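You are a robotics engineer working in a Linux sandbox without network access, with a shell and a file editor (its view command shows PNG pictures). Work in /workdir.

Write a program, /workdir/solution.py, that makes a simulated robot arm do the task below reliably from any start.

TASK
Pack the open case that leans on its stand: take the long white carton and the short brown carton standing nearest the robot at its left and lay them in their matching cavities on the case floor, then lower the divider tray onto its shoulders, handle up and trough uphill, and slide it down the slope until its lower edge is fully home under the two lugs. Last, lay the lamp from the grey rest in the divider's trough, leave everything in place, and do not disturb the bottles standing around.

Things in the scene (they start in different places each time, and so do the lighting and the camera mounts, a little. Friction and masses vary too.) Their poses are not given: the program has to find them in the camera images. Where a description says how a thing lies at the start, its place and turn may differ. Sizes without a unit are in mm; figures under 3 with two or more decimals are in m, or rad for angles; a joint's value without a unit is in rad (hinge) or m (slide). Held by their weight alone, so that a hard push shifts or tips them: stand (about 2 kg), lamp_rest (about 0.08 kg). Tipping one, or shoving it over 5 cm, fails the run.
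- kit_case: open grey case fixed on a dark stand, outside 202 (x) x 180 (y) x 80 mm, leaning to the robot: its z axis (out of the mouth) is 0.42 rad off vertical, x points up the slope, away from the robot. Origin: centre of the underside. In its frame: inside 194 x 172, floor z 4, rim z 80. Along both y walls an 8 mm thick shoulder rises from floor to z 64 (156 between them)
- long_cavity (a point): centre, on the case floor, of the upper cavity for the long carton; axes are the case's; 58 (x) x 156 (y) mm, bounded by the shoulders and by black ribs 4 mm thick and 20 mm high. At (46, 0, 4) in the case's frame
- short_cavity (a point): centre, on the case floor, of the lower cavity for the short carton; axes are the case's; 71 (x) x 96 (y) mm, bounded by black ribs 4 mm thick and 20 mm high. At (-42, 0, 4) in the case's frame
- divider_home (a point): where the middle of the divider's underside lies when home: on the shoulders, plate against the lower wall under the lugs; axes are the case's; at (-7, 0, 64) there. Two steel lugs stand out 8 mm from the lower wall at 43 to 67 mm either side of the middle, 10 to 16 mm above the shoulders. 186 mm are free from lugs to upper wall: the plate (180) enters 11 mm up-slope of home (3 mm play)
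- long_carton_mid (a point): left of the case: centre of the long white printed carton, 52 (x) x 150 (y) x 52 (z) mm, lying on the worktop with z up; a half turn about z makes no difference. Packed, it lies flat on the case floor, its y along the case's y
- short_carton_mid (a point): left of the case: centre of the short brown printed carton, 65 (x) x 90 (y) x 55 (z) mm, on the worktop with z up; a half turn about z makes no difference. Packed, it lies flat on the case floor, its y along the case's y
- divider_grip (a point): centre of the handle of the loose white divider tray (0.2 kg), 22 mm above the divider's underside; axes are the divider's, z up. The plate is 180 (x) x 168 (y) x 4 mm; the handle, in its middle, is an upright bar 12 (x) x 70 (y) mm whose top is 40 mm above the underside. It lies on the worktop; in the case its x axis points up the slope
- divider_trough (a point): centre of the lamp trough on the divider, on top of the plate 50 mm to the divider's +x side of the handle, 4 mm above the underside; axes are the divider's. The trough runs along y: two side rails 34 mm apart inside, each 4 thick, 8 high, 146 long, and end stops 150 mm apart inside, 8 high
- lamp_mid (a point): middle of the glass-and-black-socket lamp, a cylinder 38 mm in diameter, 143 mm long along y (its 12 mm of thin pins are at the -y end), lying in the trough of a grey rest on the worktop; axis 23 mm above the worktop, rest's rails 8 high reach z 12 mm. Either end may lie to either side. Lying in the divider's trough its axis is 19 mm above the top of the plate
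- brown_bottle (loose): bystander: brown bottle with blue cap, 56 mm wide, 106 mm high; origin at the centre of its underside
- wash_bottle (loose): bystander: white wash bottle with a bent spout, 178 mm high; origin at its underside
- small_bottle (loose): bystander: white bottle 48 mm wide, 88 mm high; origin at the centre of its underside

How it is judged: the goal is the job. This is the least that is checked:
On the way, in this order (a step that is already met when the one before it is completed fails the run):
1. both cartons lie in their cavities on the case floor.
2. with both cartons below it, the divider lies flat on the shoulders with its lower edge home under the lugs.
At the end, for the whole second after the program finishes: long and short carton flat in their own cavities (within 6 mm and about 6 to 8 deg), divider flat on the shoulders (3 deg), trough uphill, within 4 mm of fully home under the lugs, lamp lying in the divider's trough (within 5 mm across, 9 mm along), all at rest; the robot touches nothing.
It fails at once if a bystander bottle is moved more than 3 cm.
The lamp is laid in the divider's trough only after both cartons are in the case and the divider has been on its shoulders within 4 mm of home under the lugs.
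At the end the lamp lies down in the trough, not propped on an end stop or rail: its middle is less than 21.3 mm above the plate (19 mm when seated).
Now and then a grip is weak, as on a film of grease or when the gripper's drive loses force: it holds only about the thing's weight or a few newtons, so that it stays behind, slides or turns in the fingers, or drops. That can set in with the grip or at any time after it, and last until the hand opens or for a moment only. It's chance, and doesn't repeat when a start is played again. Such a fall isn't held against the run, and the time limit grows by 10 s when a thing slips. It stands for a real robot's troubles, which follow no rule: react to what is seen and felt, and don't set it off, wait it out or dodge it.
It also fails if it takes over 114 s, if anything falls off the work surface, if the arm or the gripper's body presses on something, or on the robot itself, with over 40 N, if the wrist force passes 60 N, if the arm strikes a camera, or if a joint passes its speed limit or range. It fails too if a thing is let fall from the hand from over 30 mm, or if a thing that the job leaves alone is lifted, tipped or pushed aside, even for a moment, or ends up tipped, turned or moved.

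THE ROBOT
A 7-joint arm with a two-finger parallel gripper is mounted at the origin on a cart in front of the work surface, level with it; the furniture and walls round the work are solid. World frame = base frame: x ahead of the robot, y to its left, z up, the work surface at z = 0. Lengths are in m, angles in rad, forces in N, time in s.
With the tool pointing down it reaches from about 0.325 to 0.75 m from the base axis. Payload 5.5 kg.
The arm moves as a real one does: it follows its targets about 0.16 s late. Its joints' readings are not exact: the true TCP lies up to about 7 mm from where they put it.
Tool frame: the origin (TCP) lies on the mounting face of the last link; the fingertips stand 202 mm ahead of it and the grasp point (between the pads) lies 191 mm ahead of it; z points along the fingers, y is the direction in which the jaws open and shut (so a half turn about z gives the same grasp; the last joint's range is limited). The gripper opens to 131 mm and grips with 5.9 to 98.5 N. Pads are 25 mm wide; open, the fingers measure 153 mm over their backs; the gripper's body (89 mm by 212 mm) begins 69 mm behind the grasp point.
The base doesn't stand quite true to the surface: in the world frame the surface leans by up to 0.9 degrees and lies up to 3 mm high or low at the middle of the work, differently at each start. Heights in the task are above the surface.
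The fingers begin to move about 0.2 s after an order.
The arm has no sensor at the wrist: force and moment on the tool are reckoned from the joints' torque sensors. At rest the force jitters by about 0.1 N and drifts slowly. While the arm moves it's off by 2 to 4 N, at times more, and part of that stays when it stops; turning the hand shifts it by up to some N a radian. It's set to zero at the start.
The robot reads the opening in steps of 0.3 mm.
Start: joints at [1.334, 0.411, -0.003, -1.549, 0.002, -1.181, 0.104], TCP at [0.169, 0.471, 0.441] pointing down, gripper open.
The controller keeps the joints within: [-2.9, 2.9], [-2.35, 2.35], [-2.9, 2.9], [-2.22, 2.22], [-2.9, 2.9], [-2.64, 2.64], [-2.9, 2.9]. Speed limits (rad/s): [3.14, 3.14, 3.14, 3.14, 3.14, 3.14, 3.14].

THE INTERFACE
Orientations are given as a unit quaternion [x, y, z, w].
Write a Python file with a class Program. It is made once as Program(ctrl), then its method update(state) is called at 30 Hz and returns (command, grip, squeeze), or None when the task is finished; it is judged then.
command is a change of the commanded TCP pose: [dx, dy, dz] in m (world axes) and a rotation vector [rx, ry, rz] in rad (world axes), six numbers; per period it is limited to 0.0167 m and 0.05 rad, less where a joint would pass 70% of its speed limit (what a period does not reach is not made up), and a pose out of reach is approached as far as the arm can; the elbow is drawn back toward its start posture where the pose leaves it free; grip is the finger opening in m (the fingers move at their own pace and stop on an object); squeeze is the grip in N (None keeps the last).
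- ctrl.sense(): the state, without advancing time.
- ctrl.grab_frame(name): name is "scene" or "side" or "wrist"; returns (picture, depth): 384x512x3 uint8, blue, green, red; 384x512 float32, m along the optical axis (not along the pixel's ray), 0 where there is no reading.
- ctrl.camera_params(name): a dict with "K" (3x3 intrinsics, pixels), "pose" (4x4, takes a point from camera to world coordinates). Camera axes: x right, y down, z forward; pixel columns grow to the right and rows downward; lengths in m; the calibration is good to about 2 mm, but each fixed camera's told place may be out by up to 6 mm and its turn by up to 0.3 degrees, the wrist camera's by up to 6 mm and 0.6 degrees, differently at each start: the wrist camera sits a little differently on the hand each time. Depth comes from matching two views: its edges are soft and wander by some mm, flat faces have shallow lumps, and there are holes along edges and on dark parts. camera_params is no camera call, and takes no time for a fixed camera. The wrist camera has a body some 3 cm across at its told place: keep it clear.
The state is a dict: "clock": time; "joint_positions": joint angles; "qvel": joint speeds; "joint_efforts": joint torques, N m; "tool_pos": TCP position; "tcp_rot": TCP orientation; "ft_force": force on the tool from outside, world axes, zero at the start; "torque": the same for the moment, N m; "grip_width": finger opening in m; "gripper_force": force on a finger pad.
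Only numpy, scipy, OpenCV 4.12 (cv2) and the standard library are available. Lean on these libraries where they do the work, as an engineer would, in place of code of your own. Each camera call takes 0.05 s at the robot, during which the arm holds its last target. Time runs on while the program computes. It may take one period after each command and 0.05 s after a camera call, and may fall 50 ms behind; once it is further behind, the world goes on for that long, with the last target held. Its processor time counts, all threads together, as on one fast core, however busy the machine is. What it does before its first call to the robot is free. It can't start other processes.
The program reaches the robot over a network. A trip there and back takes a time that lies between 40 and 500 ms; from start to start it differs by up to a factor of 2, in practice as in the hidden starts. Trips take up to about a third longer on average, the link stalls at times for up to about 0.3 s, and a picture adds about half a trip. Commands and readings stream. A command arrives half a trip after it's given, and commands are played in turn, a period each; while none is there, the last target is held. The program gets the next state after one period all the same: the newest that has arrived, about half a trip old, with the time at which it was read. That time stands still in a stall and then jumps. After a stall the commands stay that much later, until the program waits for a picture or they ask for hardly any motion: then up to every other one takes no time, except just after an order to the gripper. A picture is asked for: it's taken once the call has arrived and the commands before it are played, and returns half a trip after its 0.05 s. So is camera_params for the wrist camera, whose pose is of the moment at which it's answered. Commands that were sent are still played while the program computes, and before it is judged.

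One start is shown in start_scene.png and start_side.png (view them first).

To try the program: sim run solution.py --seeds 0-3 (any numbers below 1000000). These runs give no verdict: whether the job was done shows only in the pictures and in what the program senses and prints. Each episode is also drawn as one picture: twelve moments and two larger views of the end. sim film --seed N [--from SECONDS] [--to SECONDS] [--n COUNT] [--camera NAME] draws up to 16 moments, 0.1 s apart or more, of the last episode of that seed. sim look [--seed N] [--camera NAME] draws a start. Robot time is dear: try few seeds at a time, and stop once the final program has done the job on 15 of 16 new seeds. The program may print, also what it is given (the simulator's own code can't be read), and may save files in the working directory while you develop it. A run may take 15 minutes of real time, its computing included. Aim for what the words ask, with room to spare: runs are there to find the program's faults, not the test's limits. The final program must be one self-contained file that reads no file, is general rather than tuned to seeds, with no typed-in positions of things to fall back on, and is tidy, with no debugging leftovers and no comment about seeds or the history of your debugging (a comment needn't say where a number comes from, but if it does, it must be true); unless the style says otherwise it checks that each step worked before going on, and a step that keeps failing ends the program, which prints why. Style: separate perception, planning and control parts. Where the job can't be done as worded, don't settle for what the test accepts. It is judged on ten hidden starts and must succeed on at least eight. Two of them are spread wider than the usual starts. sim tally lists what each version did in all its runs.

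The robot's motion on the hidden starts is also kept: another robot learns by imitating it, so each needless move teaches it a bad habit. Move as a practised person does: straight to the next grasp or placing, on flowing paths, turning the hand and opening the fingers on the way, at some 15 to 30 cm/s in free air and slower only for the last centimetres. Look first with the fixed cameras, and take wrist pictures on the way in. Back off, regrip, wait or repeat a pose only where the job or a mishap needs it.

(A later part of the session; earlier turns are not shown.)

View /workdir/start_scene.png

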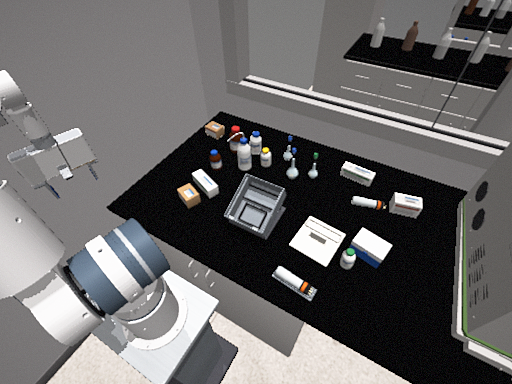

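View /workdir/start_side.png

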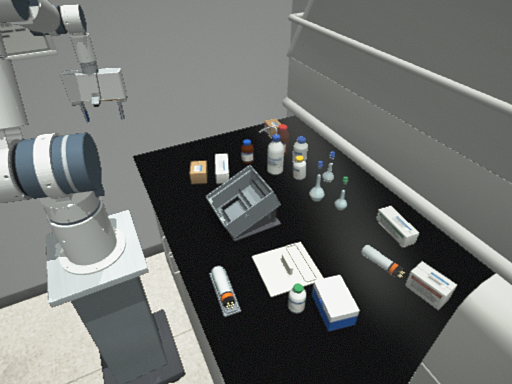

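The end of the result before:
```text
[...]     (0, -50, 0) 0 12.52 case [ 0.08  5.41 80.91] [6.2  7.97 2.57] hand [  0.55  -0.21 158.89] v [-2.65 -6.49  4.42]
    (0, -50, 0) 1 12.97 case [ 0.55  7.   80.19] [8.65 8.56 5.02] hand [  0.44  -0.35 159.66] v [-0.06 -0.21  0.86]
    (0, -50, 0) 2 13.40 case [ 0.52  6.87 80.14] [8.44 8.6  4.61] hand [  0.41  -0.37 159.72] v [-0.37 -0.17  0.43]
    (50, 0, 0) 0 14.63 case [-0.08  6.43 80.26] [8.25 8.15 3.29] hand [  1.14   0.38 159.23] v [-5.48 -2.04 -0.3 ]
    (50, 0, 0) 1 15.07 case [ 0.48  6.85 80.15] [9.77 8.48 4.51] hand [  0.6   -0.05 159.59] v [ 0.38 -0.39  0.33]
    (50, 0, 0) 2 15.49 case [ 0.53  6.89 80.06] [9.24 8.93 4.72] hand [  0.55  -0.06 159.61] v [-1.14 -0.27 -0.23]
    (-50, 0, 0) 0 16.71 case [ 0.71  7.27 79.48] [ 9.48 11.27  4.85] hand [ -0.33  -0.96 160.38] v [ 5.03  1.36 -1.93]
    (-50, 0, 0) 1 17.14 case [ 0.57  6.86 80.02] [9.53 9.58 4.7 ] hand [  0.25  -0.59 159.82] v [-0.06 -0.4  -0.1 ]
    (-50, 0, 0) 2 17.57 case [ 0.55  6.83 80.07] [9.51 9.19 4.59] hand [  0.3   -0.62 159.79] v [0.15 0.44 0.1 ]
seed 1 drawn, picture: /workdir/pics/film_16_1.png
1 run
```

```bash
cd /workdir; python3 - <<'E'
def sub(f,*pairs):
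    s=open(f).read()
    for a,b in pairs:
        assert a in s,(f,a)
        s=s.replace(a,b)
    open(f,'w').write(s)
sub('parts/2_perc.py',
("""        view.heights = height_over(fit_worktop(view.points[~light]), view.points)
        standing = (view.heights > 8 * MM) | light
        view.keep(standing)
        view.heights = view.heights[standing]
""","""        view.worktop = fit_worktop(view.points[~light])
        view.keep((height_over(view.worktop, view.points) > 8 * MM) | light)
"""),
("view.points[view.heights > 15 * MM][::3]","view.standing()[::3]"),
("view.points[view.heights > 15 * MM]","view.standing()"),
("""                free = ~explained(item.shape, pose, view.points, 5 * MM)
                view.keep(free)
                view.heights = view.heights[free]
""","""                view.keep(~explained(item.shape, pose, view.points, 5 * MM))
"""),
("""        self.tones = image.astype(np.float32)
""","""        self.worktop = np.zeros(3)
"""),
("cv2.remap(self.tones,","cv2.remap(self.image,"),
("self.image, self.depth, self.matrix, self.pose = image, depth, matrix, pose","self.image, self.depth, self.matrix, self.pose = image.astype(np.float32), depth, matrix, pose"),
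("self.rows, self.columns = np.nonzero","rows, columns = np.nonzero"),
("depth[self.rows, self.columns]","depth[rows, columns]"),("[self.columns, self.rows, np","[columns, rows, np"),
("image[self.rows, self.columns].astype(np.float32)","self.image[rows, columns]"),
("""        self.rows, self.columns = self.rows[chosen], self.columns[chosen]
        self.points, self.colours = self.points[chosen], self.colours[chosen]
""","""        self.points, self.colours = self.points[chosen], self.colours[chosen]

    def standing(self):
        \"\"\"The points higher than the divider's plate and the lamp's rest.\"\"\"
        return self.points[height_over(self.worktop, self.points) > 15 * MM]
"""),
("confirmed > 0.15 * len(behind)","confirmed > min(0.15 * len(behind), 100)"),
)
sub('parts/3_plan.py',("RELEASE_GAP = 3.5 * MM ","RELEASE_GAP = 5 * MM   "))
sub('parts/1_model.py',("65.5 * MM), 35 * MM","65.5 * MM), 48 * MM"))
sub('parts/4_ctrl.py',
("SQUEEZE = 22.0","SQUEEZE = 16.0"),
("""    def look(self):
        \"\"\"A wrist picture at rest, without the hand's own points.\"\"\"
        yield from self.pause(0.13)
""","""    def lag(self):
        return np.linalg.norm(self.hand[:3, 3] - self.target[:3, 3])

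    def look(self, exact):
        \"\"\"A wrist picture without the hand's own points; if exact, once the arm has settled.\"\"\"
        yield from self.pause(0.1)
        if exact:
            yield from self.pause(0.1)
            yield from self.pause(0.5, lambda: self.lag() < 1.5 * MM)
"""),
("if np.linalg.norm(hand[:3, 3] - self.target[:3, 3]) > 3 * MM:","if self.lag() > 8 * MM:"),
("""    def look(self):
        view = yield from self.arm.look()""","""    def look(self, exact=True):
        view = yield from self.arm.look(exact)"""),
("""0.22)])
        view = yield from self.look()""","""0.22)])
        view = yield from self.look(exact=False)"""),
("""        way = [(lined_up, 0.15), (raised(goal, 12 * MM * up), 0.05 if item is TRAY else 0.11),
               (goal, 0.04)]
        blocked = arm.force_guard()
""","""        way = [(lined_up, 0.13), (raised(goal, 12 * MM * up), 0.03 if item is TRAY else 0.09),
               (goal, 0.035)]
        blocked = arm.force_guard(up)
"""),
("""    def force_guard(self, limit=BLOCKED):
        \"\"\"A test for a force on the hand beyond what it feels now.\"\"\"
        rest = self.state["ft_force"].copy()
        return lambda: np.linalg.norm(self.state["ft_force"] - rest) > limit
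""","""    def force_guard(self, direction):
        \"\"\"A test for whether something has begun to push the hand in a direction.\"\"\"
        rest = self.state["ft_force"] @ direction
        return lambda: self.state["ft_force"] @ direction - rest > BLOCKED
"""),("BLOCKED = 10.0 ","BLOCKED = 6.0  "),
("stop=arm.force_guard())","stop=arm.force_guard(up))"),("arm.force_guard(6.0)","arm.force_guard(-downhill)"),
("item.host, view, level=item is TRAY)","item.host, view)"),
)
sub('dev/wrap.py',("def look(self):\n    v=yield from _look(self)","def look(self,exact):\n    v=yield from _look(self,exact)"),("v.image,v.depth","v.image.astype(np.uint8),v.depth"))
E
cat parts/[1-4]*.py > solution.py
cat > dev/t6.py <<'E'
import pickle,sys
exec(open('solution.py').read())
np.set_printoptions(precision=1,suppress=True,linewidth=200)
R=pickle.load(open('data/run_662_-79.pkl','rb'))
sc=Scene([View(*f) for f in R['fixed']])
for j,n,g,p,s in R['fits']:
    if j>=7 and n=='case':
        v=View(*R['views'][j][:4],nearest=.11);sc.take_in(v)
        sc.poses['divider']=[f[3] for f in R['fits'] if f[0]==j and f[1]=='divider'][0] if j<9 else g@TRAY.seat
        sc.poses['long carton']=g@LONG.seat;sc.poses['short carton']=g@SHORT.seat
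        for lv in (0,1):
            q,s=sc.fit('case',g,v,sc.points_for('case',v),lv);print(j,lv,s,(inv(g)@q@shift(z=.08))[:3,3]*1000,rotation_between(g,q)*1000)
        if j==9:
            sc.poses['case']=q;print(sc.measure('divider',v),sc.seat_error(TRAY))
E
python3 dev/t6.py
```

```text
7 0 0.8141732283464567 [ 0.4 -1.7 76.7] [ 5.3 -6.2 -6.6]
7 1 0.8244766505636071 [ 0.7 -1.6 77. ] [ 0.  -0.  -7.5]
8 0 0.8583196046128501 [ 9.4 -0.2 79.4] [ 3.5 -6.5 17.8]
8 1 0.8536977491961415 [ 9.6 -0.1 79.6] [-0.  -0.  16.3]
9 0 0.6339869281045751 [-2.5 -0.8 79.5] [ 0.2 -4.1 -3.6]
9 1 0.6291390728476821 [-2.3 -0.7 79.5] [ 0.  -0.  -3.1]
True [-0.1  0.8  0.1  0. ]
```

```bash
cd /workdir; cat > dev/ed.py <<'E'
def sub(f,*pairs):
    s=open(f).read()
    for a,b in pairs:
        assert a in s,(f,a)
        s=s.replace(a,b)
    open(f,'w').write(s)
E
PYTHONPATH=dev python3 - <<'E'
from ed import sub
sub('parts/2_perc.py',
("""    def behind(self, points):
        \"\"\"How far behind the points the camera saw a surface; NaN where it saw none.\"\"\"
        columns, rows, depth = self.project(points)
        seen = ndimage.map_coordinates(self.depth, [rows, columns], order=0)
        return np.where(seen > 0, seen - depth, np.nan)
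""","""    def behind(self, points, surely=False):
        \"\"\"How far behind the points the camera saw a surface; NaN where it saw none.

        surely takes the nearest surface in the pixels round about, as depth edges are soft.
        \"\"\"
        columns, rows, depth = self.project(points)
        seen = ndimage.map_coordinates(self.least_depth if surely else self.depth,
                                       [rows, columns], order=0)
        return np.where((seen > 0) & np.isfinite(seen), seen - depth, np.nan)
"""),
("""        self.eye = pose[:3, 3]
""","""        self.eye = pose[:3, 3]
        self.least_depth = cv2.erode(np.where(depth > 0, depth, np.inf), np.ones((5, 5)))
"""),
("""    behind = view.behind(apply(pose, shape.skin[squarely]))
    confirmed, refuted = np.sum(np.abs(behind) <= tolerance), np.sum(behind > tolerance)
""","""    points = apply(pose, shape.skin[squarely])
    confirmed = np.sum(np.abs(view.behind(points)) <= tolerance)
    refuted = np.sum(view.behind(points, surely=True) > tolerance)
"""),("0.15 * len(behind)","0.15 * len(points)"),("CONFIRMED = 0.7 ","CONFIRMED = 0.85"),
("view.behind(self.cloud) > 6","view.behind(self.cloud, surely=True) > 4"))
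E
cat parts/[1-4]*.py > solution.py; python3 dev/t6.py; sim run dev/wrap.py --seeds 1-2
```

```text
7 0 0.9754716981132076 [ 0.4 -1.7 76.7] [ 5.3 -6.2 -6.6]
7 1 0.9715370018975332 [ 0.7 -1.6 77. ] [ 0.  -0.  -7.5]
8 0 0.9774859287054409 [ 9.4 -0.2 79.4] [ 3.5 -6.5 17.8]
8 1 0.9707495429616088 [ 9.6 -0.1 79.6] [-0.  -0.  16.3]
9 0 0.9107981220657277 [-2.5 -0.8 79.5] [ 0.2 -4.1 -3.6]
9 1 0.926829268292683 [-2.3 -0.7 79.5] [ 0.  -0.  -3.1]
True [-0.1  0.8  0.1  0. ]
seed 1: ran (44.88 s, 1.2 s of it while the program computed)
  peaks (forces smoothed over 0.04 s; joint_speed as a share of its limit): {'wrist_N': 27.7, 'joint_speed': 0.45}
  printed:
          grasp short carton cost 0.00 at [ 0.  0. 11.] z [ 0.  0. -1.] open 89 0.01s
       t=3.27 look [0.8 0.1 0.3] w 89.0 q [0.64, 0.61, -0.03, -1.55, 0.02, -0.98, -0.62]
          fit short carton score 0.99 moved [  3.5 -11.1   1.8] [  0.1 -14.3  25.2]
          grasp short carton cost 0.00 at [ 0.  0. 11.] z [ 0.  0. -1.] open 89 0.01s
       t=8.04 look [ 1.1 -0.3  0.1] w 65.0 q [-0.18, 0.37, 0.06, -1.96, 0.25, -0.42, -2.08]
          fit short carton score 0.98 moved [0.2 2.  0. ] [ 4.1  0.7 -4. ]
          fit case score 0.99 moved [-0.9  6.3  0.9] [ 2.8 11.8  2.7]
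       t=11.53 look [ 0.8  0.3 -0.8] w 75.1 q [-0.1, 0.36, -0.03, -1.92, 0.29, -0.49, -2.1]
          fit case score 1.00 moved [-3.3  1.2  0.5] [-0.9  6.7  1. ]
          fit short carton score 1.00 moved [ 5.1 -3.4  0.8] [-2.5 -2.7  9.4]
    short carton: in place, -2.0, 2.2, 0.0 mm and 0.009 rad from its seat
          grasp long carton cost 0.00 at [ 0.  0. 11.] z [ 0.  0. -1.] open 76 0.02s
       t=13.71 look [ 0.9 -0.5 -0.6] w 76.1 q [0.34, 0.82, 0.02, -1.14, -0.02, -1.17, -0.92]
          fit long carton score 0.99 moved [  0.3 -11.8   0.3] [  3.2 -12.8  27.5]
          grasp long carton cost 0.97 at [  0. -15.  11.] z [ 0.   0.3 -1. ] open 76 0.13s
       t=18.45 look [-0.2 -0.3 -0.6] w 51.9 q [0.4, 0.57, -0.29, -1.8, -0.36, -0.42, -1.2]
          fit long carton score 1.00 moved [0.5 1.2 0. ] [-2.9 -7.6 -4.8]
          fit case score 0.99 moved [ 4.2  1.3 -0.4] [ -0.5 -14.2   1.4]
       t=21.96 look [ 0.5 -0.2 -1. ] w 61.9 q [0.5, 0.59, -0.42, -1.76, -0.19, -0.43, -1.33]
          fit case score 1.00 moved [-4.4 -0.3 -0.1] [ 2.   9.1 -0.8]
          fit long carton score 1.00 moved [ 6.8 -0.2  0.4] [-2.1 -8.4 -2.6]
    long carton: in place, -2.7, 0.6, 0.8 mm and 0.002 rad from its seat
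          grasp divider cost 0.00 at [ 0.  0. 24.] z [ 0.  0. -1.] open 36 0.01s
       t=24.54 look [ 1.7 -0.9  0.5] w 36.1 q [-0.49, 0.87, 0.12, -1.08, -0.09, -1.2, -1.8]
          fit divider score 1.00 moved [0.6 6.4 1.3] [-1.3  7.8  4.9]
          grasp divider cost 0.00 at [ 0.  0. 24.] z [ 0.  0. -1.] open 36 0.01s
       t=28.79 look [ 0.4 -0.3 -0.1] w 11.9 q [-0.25, 0.43, 0.09, -1.78, 0.19, -0.55, -2.06]
          fit divider score 0.99 moved [-0.3 -1.3 -2.7] [-1.5  2.   1.4]
          fit case score 0.98 moved [ 4.9 -1.5 -0.4] [ 4.1 -4.3 -0.5]
       t=33.58 look [ 0.5  0.  -0.4] w 21.9 q [-0.09, 0.39, -0.02, -1.83, 0.25, -0.54, -2.04]
          fit case score 0.97 moved [-3.4  1.5  0.1] [1.  5.2 0.5]
          fit divider score 1.00 moved [-3.2  1.8  0.6] [-0.7  0.3  2. ]
    divider: in place, -0.1, 0.3, 0.5 mm and 0.005 rad from its seat
          grasp lamp cost 0.00 at [0. 0. 3.] z [ 0.  0. -1.] open 62 0.01s
       t=36.08 look [ 0.8 -1.1  0.7] w 61.9 q [-0.6, 0.58, -0.08, -1.65, 0.05, -0.91, -2.41]
          fit lamp score 1.00 moved [ 7.5  5.2 -0.5] [ 11.6  -0.1 -21.6]
          grasp lamp cost 0.00 at [0. 0. 3.] z [ 0.  0. -1.] open 62 0.01s
       t=40.61 look [ 0.6 -0.  -0.1] w 35.6 q [-0.08, 0.44, 0.02, -1.7, 0.17, -0.6, -1.94]
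          fit lamp score 1.00 moved [-0.6 -2.6 -4.1] [12.3 -0.  -7.3]
          fit divider score 0.99 moved [ 2.3 -1.4  0.1] [-3.1  1.  -0.6]
       t=43.35 look [ 1.   0.4 -0.3] w 48.0 q [-0.04, 0.44, -0.02, -1.69, 0.16, -0.61, -1.92]
          fit divider score 1.00 moved [-3.1  2.2 -0.1] [ 5.7  4.8 -0.3]
          fit lamp score 0.98 moved [-5.   3.8 -1.3] [15.7  0.   1.8]
    lamp: in place, -2.0, 1.8, -1.0 mm and 0.010 rad from its seat
    The case is packed.
    saved 640_-60
seed 2: ran (49.67 s, 1.02 s of it while the program computed)
  peaks (forces smoothed over 0.04 s; joint_speed as a share of its limit): {'wrist_N': 31.0, 'joint_speed': 0.3}
  printed:
          grasp short carton cost 0.00 at [ 0.  0. 11.] z [ 0.  0. -1.] open 89 0.02s
       t=3.17 look [ 0.   0.4 -0.2] w 89.0 q [0.88, 0.66, 0.1, -1.42, -0.07, -1.06, -0.7]
          fit short carton score 1.00 moved [ 5.2  6.9 -2.6] [ 16.9  -8.4 -70.3]
          grasp short carton cost 0.00 at [ 0.  0. 11.] z [ 0.  0. -1.] open 89 0.01s
       t=8.38 look [ 0.4  0.7 -0.6] w 65.0 q [0.33, 0.46, -0.25, -1.97, -0.02, -0.32, -1.26]
          fit short carton score 0.99 moved [ 0.2 -1.9  0.2] [-6.   0.8 -8.8]
          fit case score 1.00 moved [ 3.6 -2.5 -2.8] [  9.3  -5.5 -15.9]
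       t=12.18 look [ 0.7  0.1 -0.9] w 75.1 q [0.36, 0.45, -0.31, -1.93, 0.09, -0.36, -1.37]
          fit case score 0.99 moved [-5.3 -1.   1. ] [-0.4  8.3  0. ]
          fit short carton score 0.99 moved [-6.   1.6  1.2] [3.5 3.  5.7]
    short carton: in place, -1.0, 2.6, -0.2 mm and 0.008 rad from its seat
          grasp long carton cost 0.00 at [ 0.  0. 11.] z [ 0.  0. -1.] open 76 0.02s
       t=15.11 look [ 0.2 -0.8 -0.7] w 76.1 q [0.63, 0.8, 0.02, -1.17, -0.01, -1.17, -0.56]
          fit long carton score 0.99 moved [-3.7 -7.3 -0.7] [-15.7   3.9  15.1]
          grasp long carton cost 0.00 at [ 0.  0. 11.] z [ 0.  0. -1.] open 76 0.02s
       t=20.98 look [-0.2 -0.4 -0.7] w 51.9 q [0.15, 0.49, -0.11, -1.73, -0.06, -0.51, -1.28]
          fit long carton score 0.97 moved [-0.3  1.5 -1.3] [ 0.7 -1.7 -1.8]
          fit case score 0.99 moved [ 6.   3.4 -2. ] [  4.5 -17.4   2.9]
       t=24.66 look [ 0.7  0.1 -0.9] w 61.9 q [0.2, 0.48, -0.17, -1.72, -0.01, -0.52, -1.33]
          fit case score 0.99 moved [-5.9 -1.7  0.9] [-3.4 14.9 -0.6]
          fit long carton score 1.00 moved [7.  3.2 0.7] [  1.8 -10.9  -2.9]
    long carton: in place, -1.5, -1.5, 0.5 mm and 0.005 rad from its seat
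          grasp divider cost 0.00 at [ 0.  0. 24.] z [ 0.  0. -1.] open 36 0.01s
       t=27.73 look [ 0.6 -0.2 -0.1] w 36.1 q [-0.63, 0.8, 0.15, -1.22, -0.12, -1.13, -2.23]
          fit divider score 1.00 moved [ 3.5 -2.5  0.1] [  9.6 -14.6   3.6]
          grasp divider cost 0.00 at [ 0.  0. 24.] z [ 0.  0. -1.] open 36 0.01s
       t=32.58 look [ 0.5 -0.5  0. ] w 11.9 q [0.13, 0.47, -0.18, -1.84, 0.08, -0.42, -1.48]
          fit divider score 0.99 moved [ 0.3 -0.1 -0.4] [ 2.1 -3.6 -4.8]
          fit case score 0.97 moved [ 4.9  0.3 -0.4] [-2.1 -9.   0.5]
       t=37.59 look [ 1.4 -0.   0. ] w 21.9 q [0.32, 0.47, -0.28, -1.84, 0.06, -0.43, -1.35]
          fit case score 0.95 moved [-3.5 -0.5 -0.5] [ 4.4  5.7 -1.6]
          fit divider score 1.00 moved [-3.2 -0.2 -0.3] [5.1 3.7 1.3]
    divider: in place, -0.0, 0.6, 0.2 mm and 0.004 rad from its seat
          grasp lamp cost 0.00 at [0. 0. 3.] z [ 0.  0. -1.] open 62 0.01s
       t=40.24 look [ 0.5 -0.  -0.3] w 61.9 q [-0.27, 0.47, -0.09, -1.87, 0.06, -0.8, -2.17]
          fit lamp score 1.00 moved [ 9.3  0.4 -3. ] [22.7 -0.1 -5.7]
          grasp lamp cost 0.00 at [0. 0. 3.] z [ 0.  0. -1.] open 62 0.01s
       t=44.97 look [ 1.8 -0.1  0.1] w 35.6 q [0.23, 0.52, -0.22, -1.7, 0.06, -0.52, -1.38]
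          fit lamp score 1.00 moved [-0.3 -3.5 -0.5] [ 17.3  -0.1 -13.3]
          fit divider score 0.96 moved [ 2.1 -1.1 -0.5] [ -0.1 -12.  -28. ]
       t=48.12 look [ 0.6 -0.1 -0.7] w 48.0 q [0.26, 0.5, -0.23, -1.71, 0.01, -0.51, -1.31]
          fit divider score 1.00 moved [-1.6  1.6  0.3] [ 0.8 19.  30.3]
          fit lamp score 0.94 moved [-3.8  6.8 -1.1] [14.   0.2 25.6]
    lamp: in place, -2.5, 3.8, -0.6 mm and 0.014 rad from its seat
    The case is packed.
    saved 640_-37
seed 1 drawn, picture: /workdir/pics/film_18_1.png
seed 2 drawn, picture: /workdir/pics/film_18_2.png
2 run
```

View /workdir/pics/film_18_1.png

```bash
cd /workdir; python3 dev/show.py 640_-60 3,9,10,11; mv pics/a.png pics/a1.png; python3 dev/show.py 640_-37 8,9,10,11; python3 -c "
import cv2,numpy as np
a=np.vstack([cv2.imread('pics/a1.png'),cv2.imread('pics/a.png')]);cv2.imwrite('pics/a.png',cv2.resize(a,None,fx=.7,fy=.7,interpolation=cv2.INTER_AREA))"
cat > dev/fp.py <<'E'
import pickle,sys
sys.path.insert(0,'dev');from plot import *
exec(open('solution.py').read())
out=[]
for tag in sys.argv[1:]:
    R=pickle.load(open(f'data/run_{tag}.pkl','rb'));S=R['states']
    t=np.array([s[0]['clock'] for s in S]);F=np.array([s[0]['ft_force'] for s in S]);W=np.array([[s[0]['grip_width']*100,s[0]['gripper_force']] for s in S])
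    V=np.array([np.linalg.norm((kinematics(s[0]['joint_positions'])[1]@s[0]['qvel'])[:3]) for s in S]);z=np.array([kinematics(s[0]['joint_positions'])[0][2,3] for s in S])
    out+=[plot(t,np.c_[F,W],30,tag+' F, w, gf'),plot(t,np.c_[V,z]-.2,.2,'speed, z 0..0.4')]
cv2.imwrite('pics/b.png',np.vstack(out))
E
python3 dev/fp.py 640_-60 640_-37
```

View /workdir/pics/a.png

View /workdir/pics/b.png

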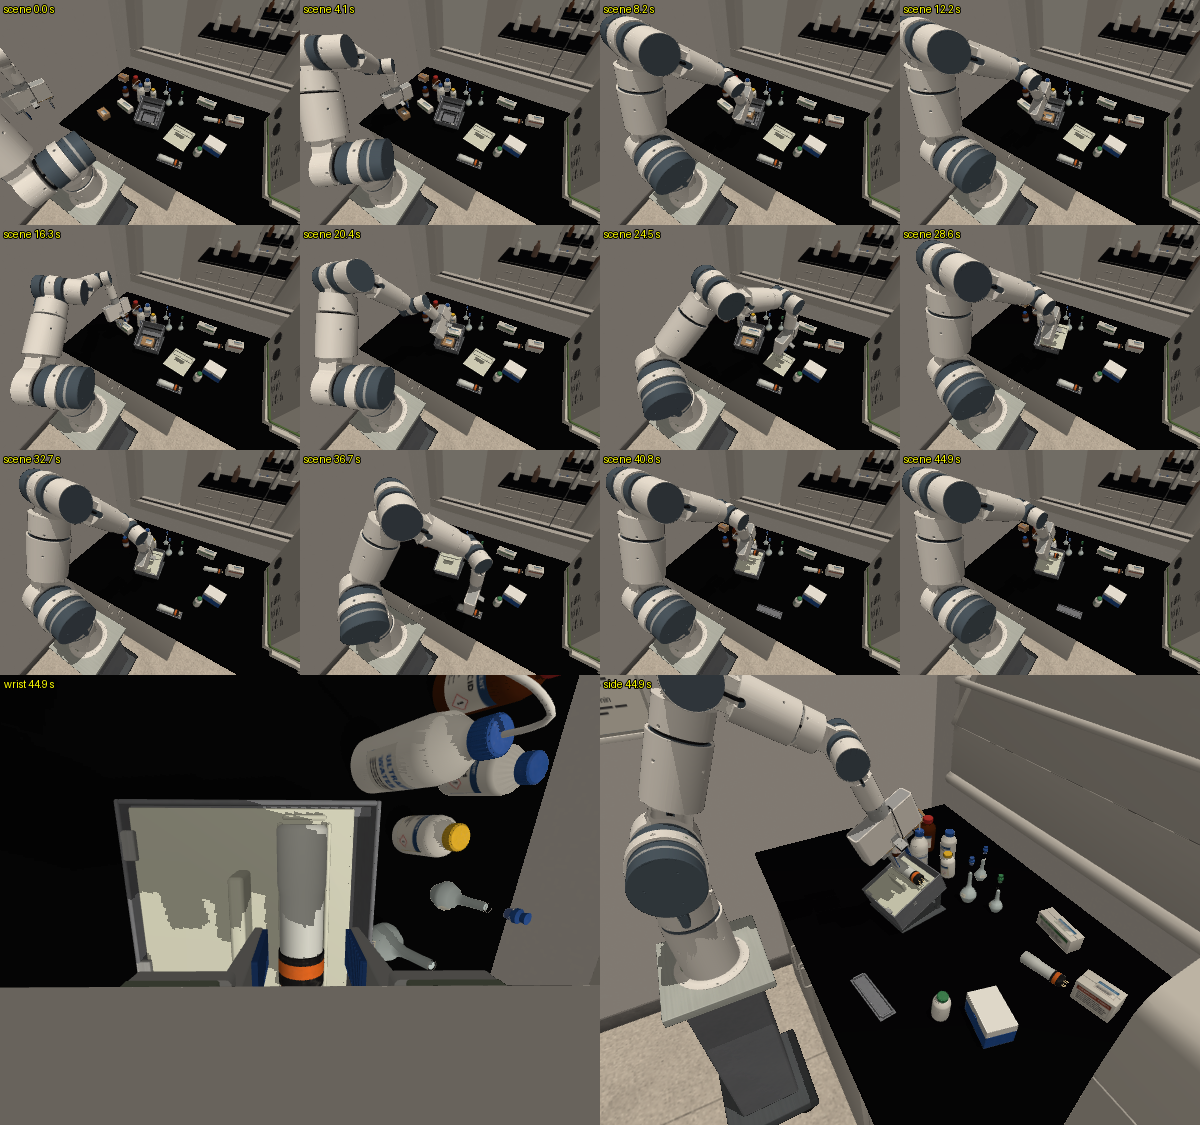

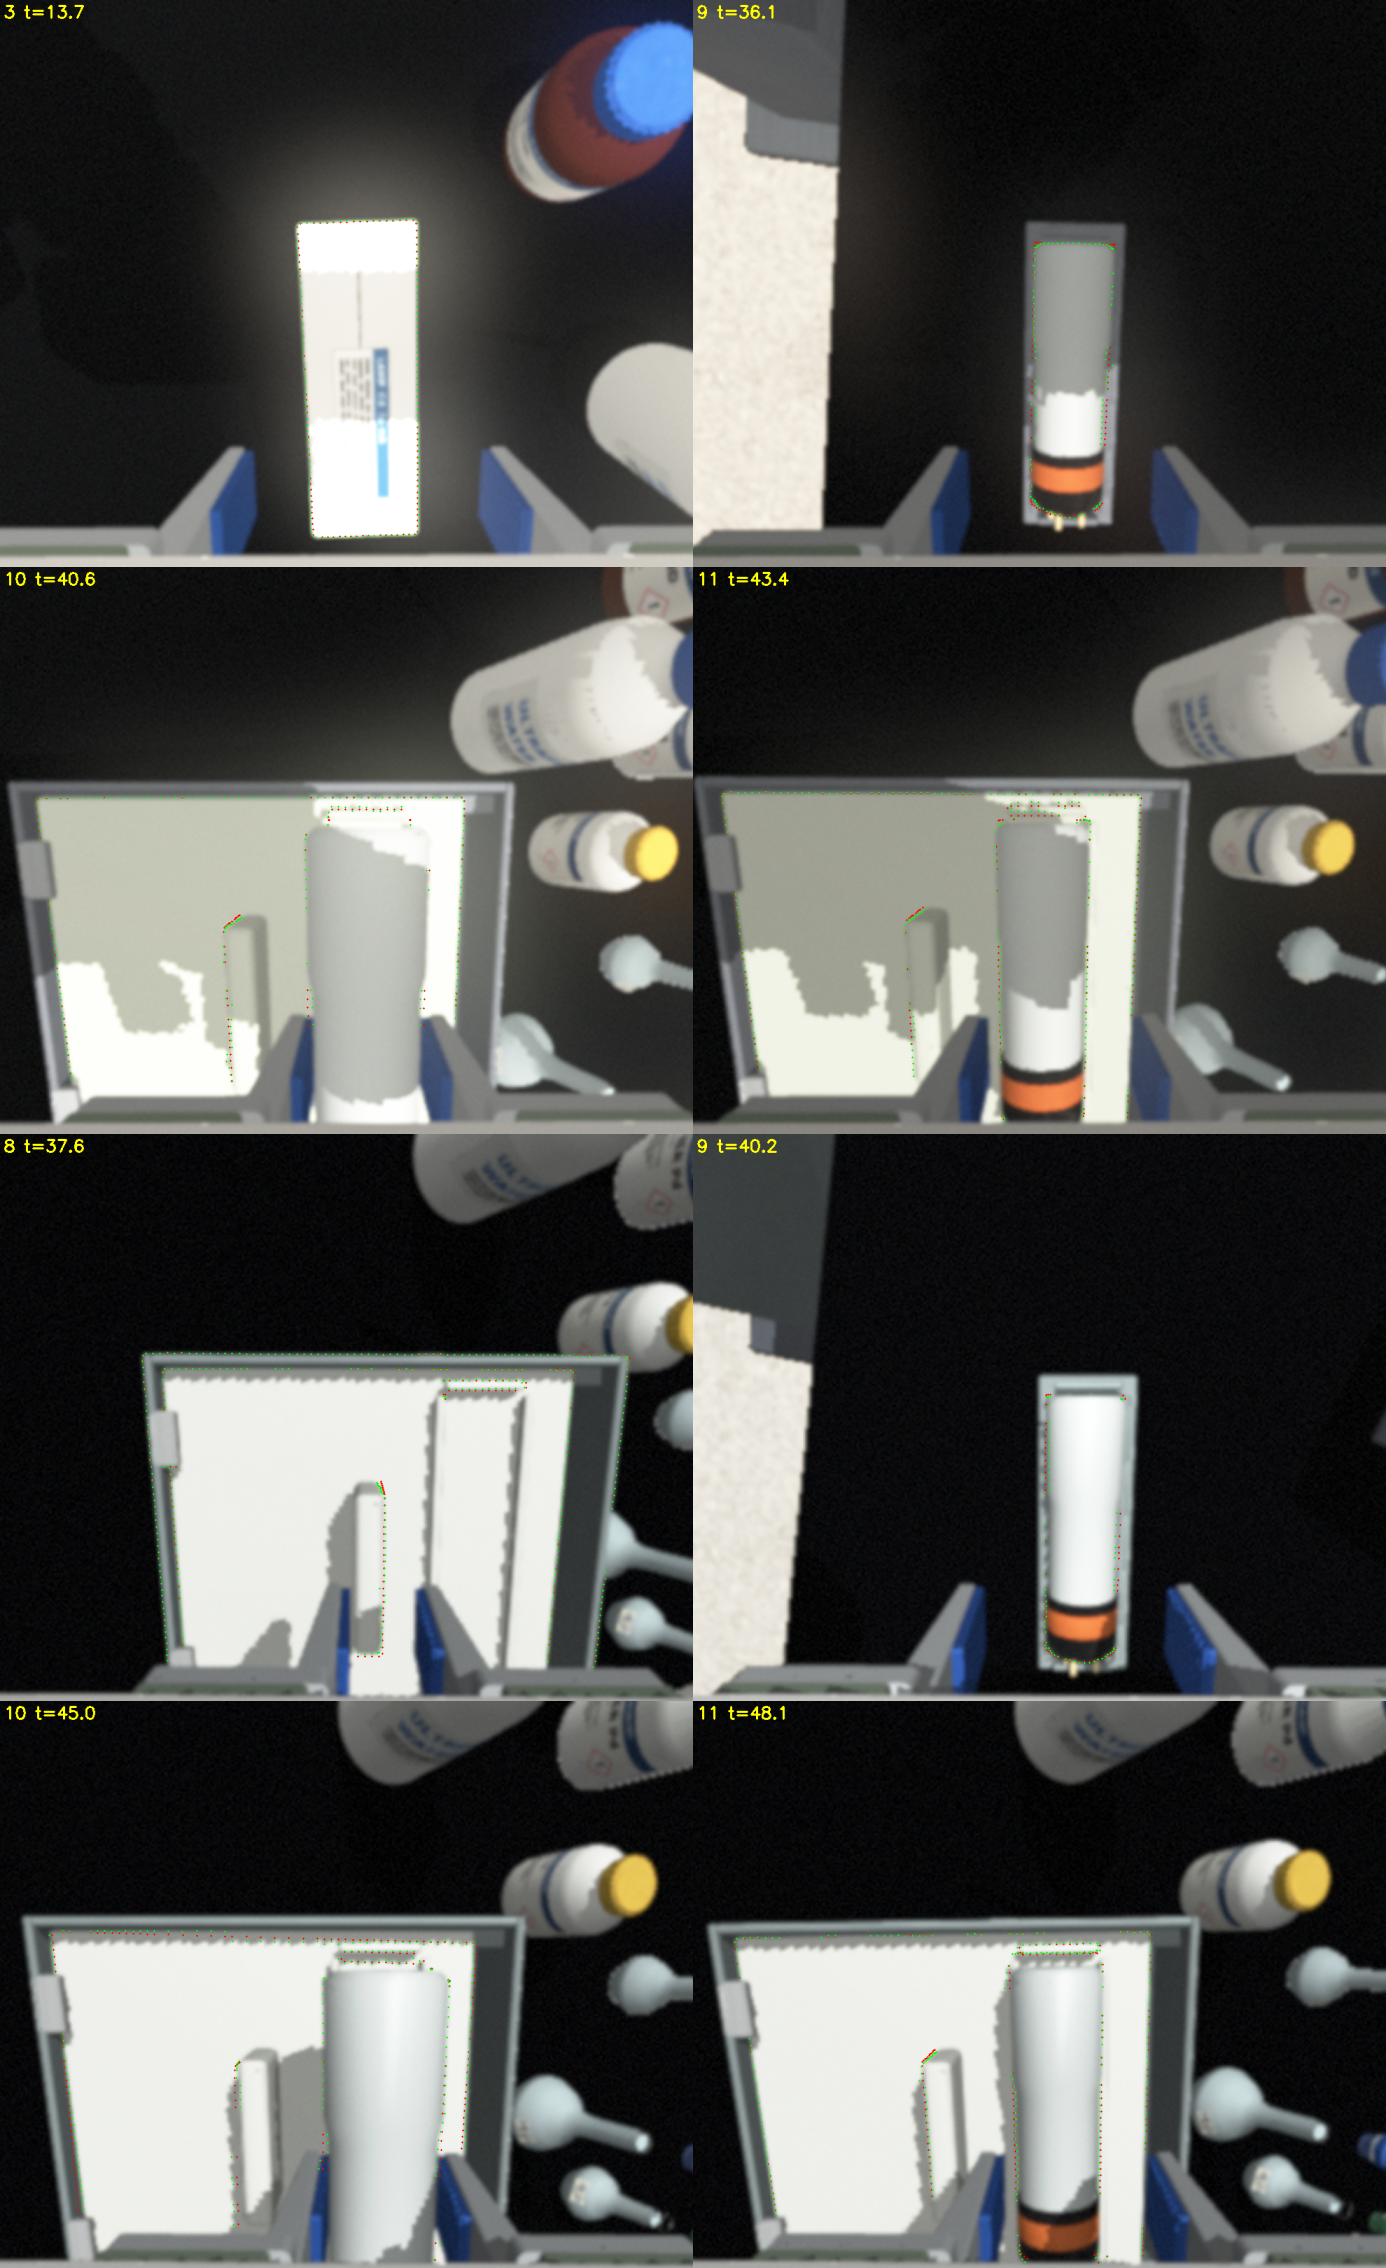

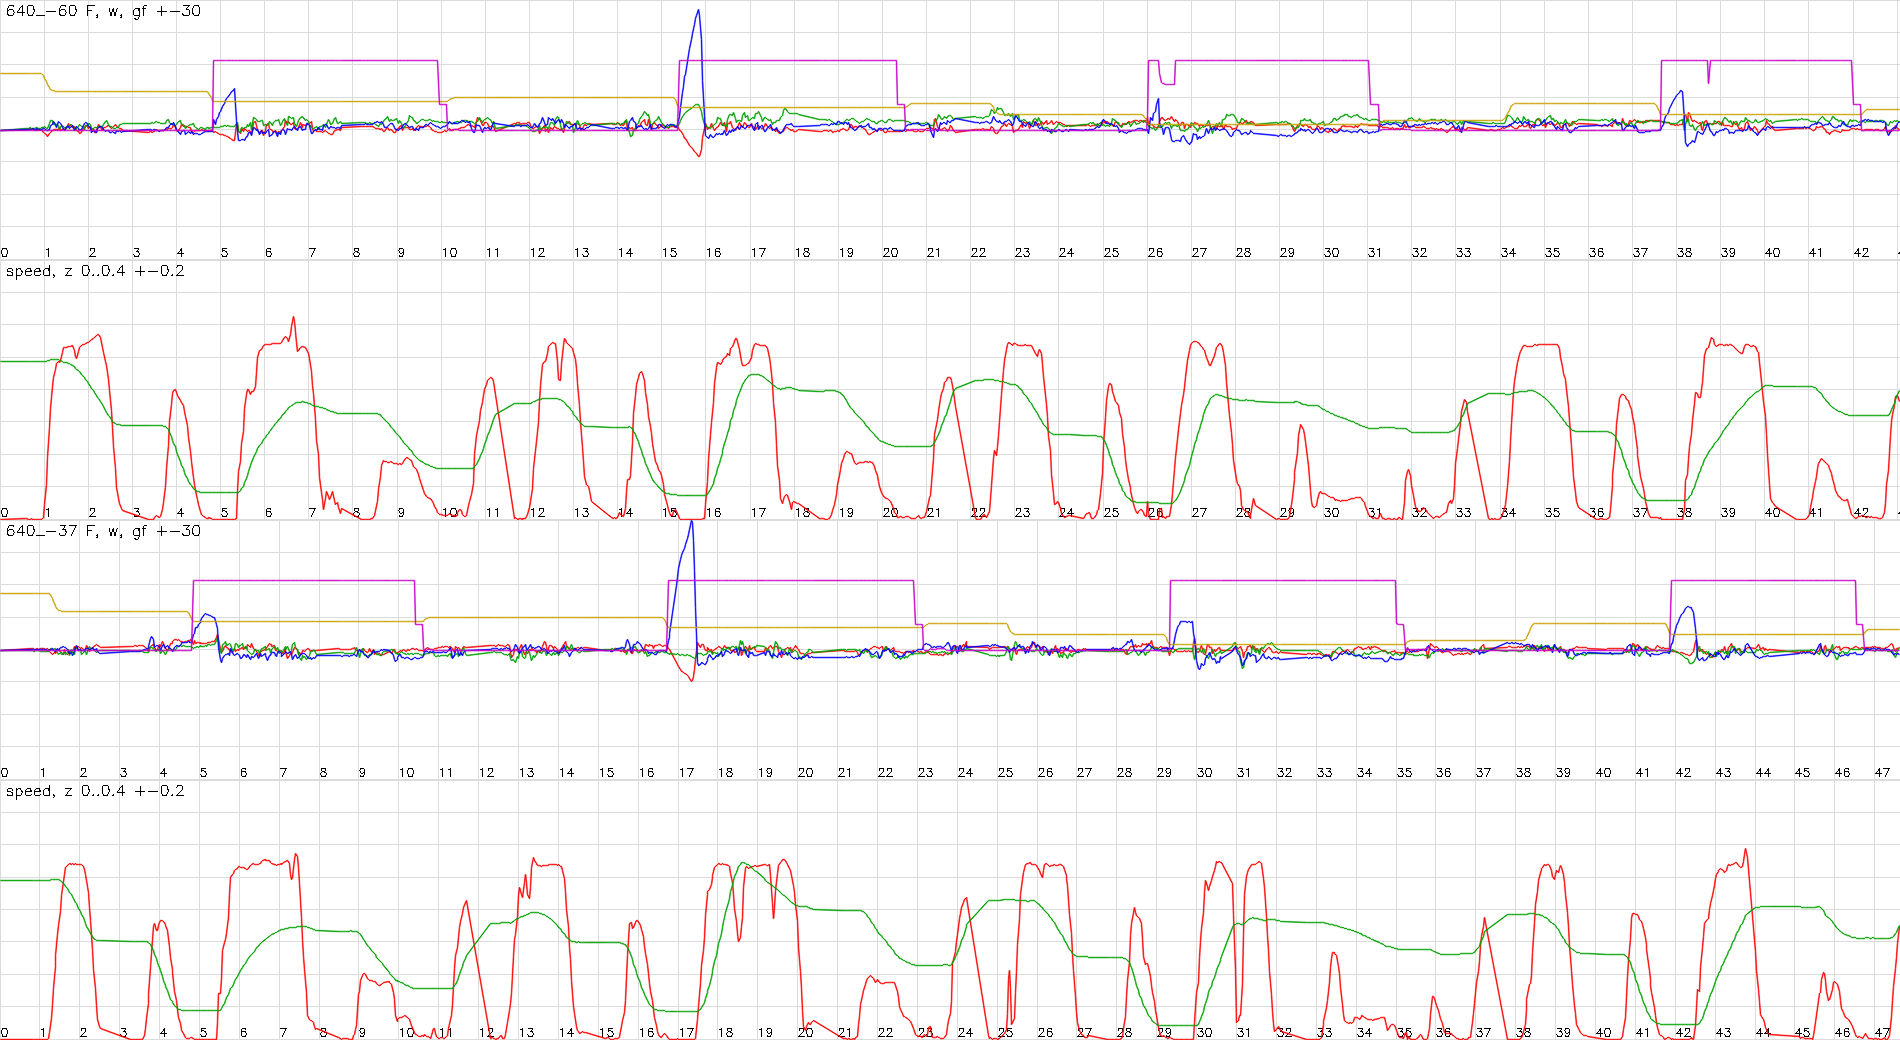

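```bash
cd /workdir; cat > dev/t7.py <<'E'
import pickle,sys
from scipy.interpolate import CubicHermiteSpline
exec(open('solution.py').read())
np.set_printoptions(precision=1,suppress=True,linewidth=200)
out=[]
for tag in ['640_-60','640_-37']:
    R=pickle.load(open(f'data/run_{tag}.pkl','rb'))
    v=View(*R['views'][9][:4]);P=[f[3] for f in R['fits'] if f[0]==9][0]
    L=apply(inv(P),v.points)*1000;m=(abs(L[:,0])<8)
    print([ (y,round(float(np.median(np.hypot(L[m&(abs(L[:,1]-y)<1.5),0],L[m&(abs(L[:,1]-y)<1.5),2]))),1)) for y in range(-57,72,5)])
    ys,xs=np.meshgrid(np.arange(-90,90,.125),np.arange(-30,30,.125))
    for z in (0,1):
        g=np.stack([xs,ys,np.sqrt(np.maximum(19**2-xs**2,0))*z],-1)/1000
        a=v.tones_at(apply(P,g)).astype(np.uint8)
        for y in (-71.5,-59.5,0,71.5): cv2.line(a,(int((y+90)*8),0),(int((y+90)*8),480),(0,0,255))
        for x in (-19,19): cv2.line(a,(0,int((x+30)*8)),(1440,int((x+30)*8)),(0,255,0))
        out.append(a)
    for j,ref in ((2,1),(5,4),(8,7)):
        C={f[0]:f[3] for f in R['fits'] if f[1]=='case'}
        H,st=R['views'][j][4:6];b=[s[0] for s in R['states'] if s[0]['clock']<st['clock']-.06][-1]
        G=st['clock']-b['clock'];sp=CubicHermiteSpline([0,G],[b['joint_positions'],st['joint_positions']],[b['qvel'],st['qvel']])
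        print(j,round(G,2),[ (f,np.round((inv(C[ref]@shift(z=.08))@kinematics(sp(f*(G-.05)))[0]@inv(H)@C[j]@shift(z=.08))[:3,3]*1000,1).tolist()) for f in (.4,.5,.58,.67,.75,1)])
cv2.imwrite('pics/a.png',np.vstack(out))
E
python3 dev/t7.py
```

View /workdir/pics/a.png

```text
[(-57, 19.5), (-52, 20.0), (-47, 20.2), (-42, 20.3), (-37, 19.9), (-32, 19.9), (-27, 18.9), (-22, 18.6), (-17, 18.6), (-12, 18.6), (-7, 18.5), (-2, 18.5), (3, 18.5), (8, 18.2), (13, 18.1), (18, 18.0), (23, 223.7), (28, 19.3), (33, 19.4), (38, 19.7), (43, 19.2), (48, 19.3), (53, 19.1), (58, 19.3), (63, 19.2), (68, 18.8)]
2 0.3 [(0.4, [0.1, 0.7, -5.3]), (0.5, [-0.2, 0.8, -3.4]), (0.58, [-0.5, 0.8, -2.3]), (0.67, [-0.8, 0.9, -1.3]), (0.75, [-1.1, 1.0, -0.6]), (1, [-2.2, 1.2, 0.3])]
5 0.31 [(0.4, [-0.6, -0.7, -3.2]), (0.5, [-1.0, -0.6, -1.9]), (0.58, [-1.3, -0.6, -1.1]), (0.67, [-1.8, -0.5, -0.5]), (0.75, [-2.1, -0.5, -0.2]), (1, [-3.2, -0.4, -0.1])]
8 0.31 [(0.4, [-1.9, 0.9, -4.0]), (0.5, [-2.1, 1.0, -2.5]), (0.58, [-2.2, 1.0, -1.7]), (0.67, [-2.4, 1.1, -1.0]), (0.75, [-2.5, 1.2, -0.6]), (1, [-2.9, 1.5, -0.1])]
[(-57, 20.0), (-52, 20.1), (-47, 20.0), (-42, 20.1), (-37, 20.3), (-32, 19.8), (-27, 18.6), (-22, 18.5), (-17, 18.6), (-12, 18.2), (-7, 18.6), (-2, 18.3), (3, 18.3), (8, 18.3), (13, 18.1), (18, 18.1), (23, 18.9), (28, 19.5), (33, 235.4), (38, 19.5), (43, 19.3), (48, 19.6), (53, 19.6), (58, 19.3), (63, 18.9), (68, 19.1)]
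2 0.49 [(0.4, [-3.5, 0.1, -22.5]), (0.5, [-3.6, 0.1, -16.6]), (0.58, [-3.8, 0.1, -12.4]), (0.67, [-3.9, -0.0, -8.4]), (0.75, [-4.0, -0.1, -5.4]), (1, [-4.4, -0.7, 0.3])]
5 0.42 [(0.4, [-2.9, -1.2, -16.1]), (0.5, [-3.1, -1.2, -11.6]), (0.58, [-3.2, -1.1, -8.6]), (0.67, [-3.4, -1.1, -5.7]), (0.75, [-3.6, -1.1, -3.6]), (1, [-4.3, -1.2, 0.3])]
8 0.37 [(0.4, [-0.2, -0.0, -12.6]), (0.5, [-0.3, 0.1, -9.4]), (0.58, [-0.4, 0.1, -7.2]), (0.67, [-0.7, 0.1, -5.2]), (0.75, [-1.0, 0.0, -3.7]), (1, [-2.2, -0.4, -0.9])]
```

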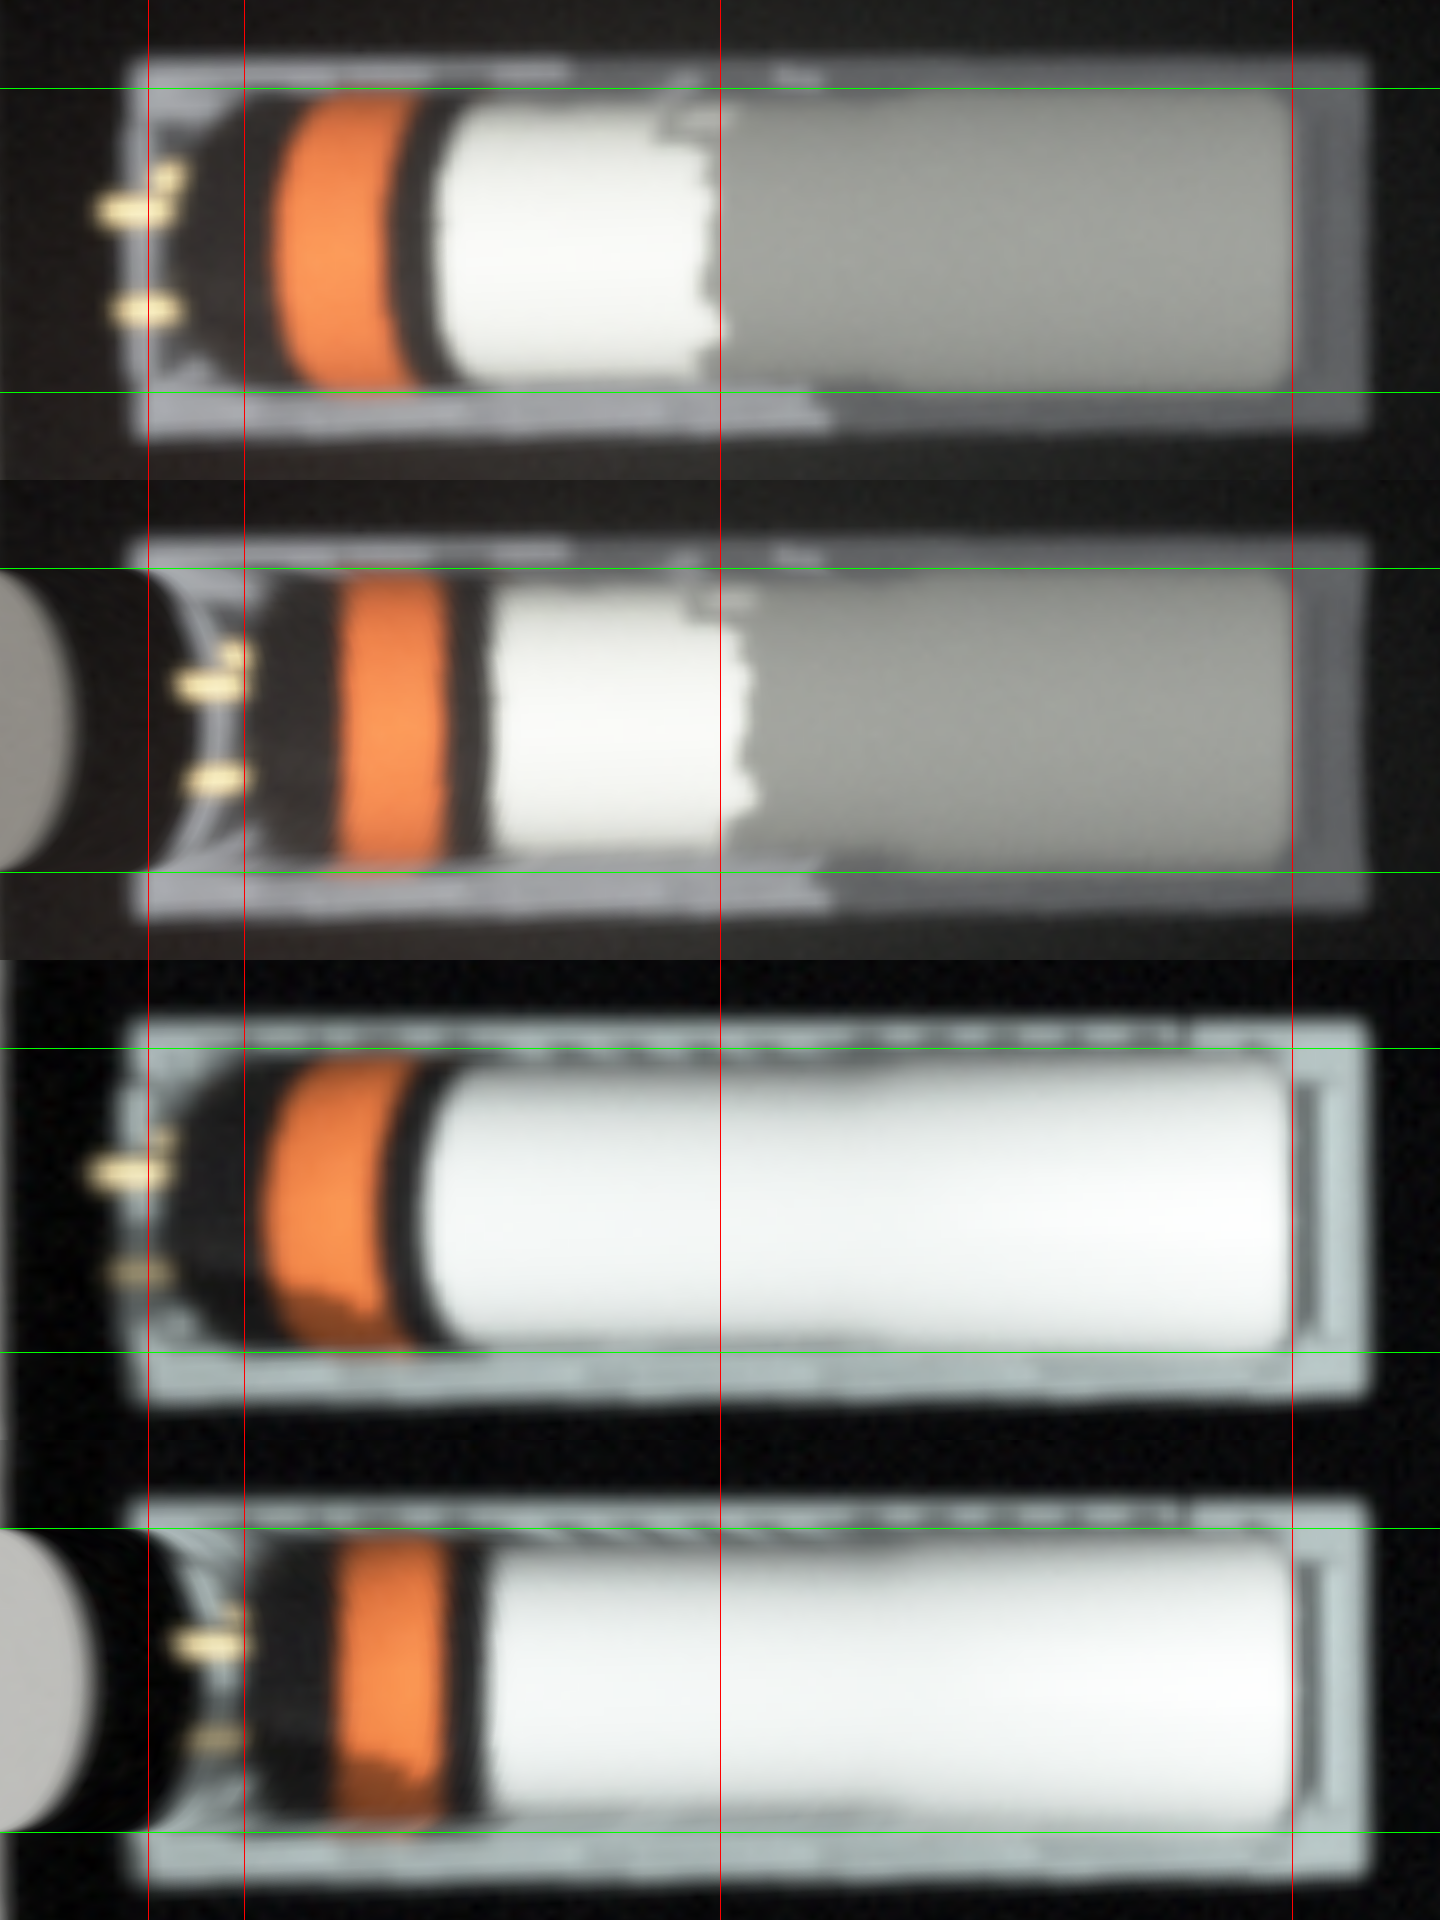

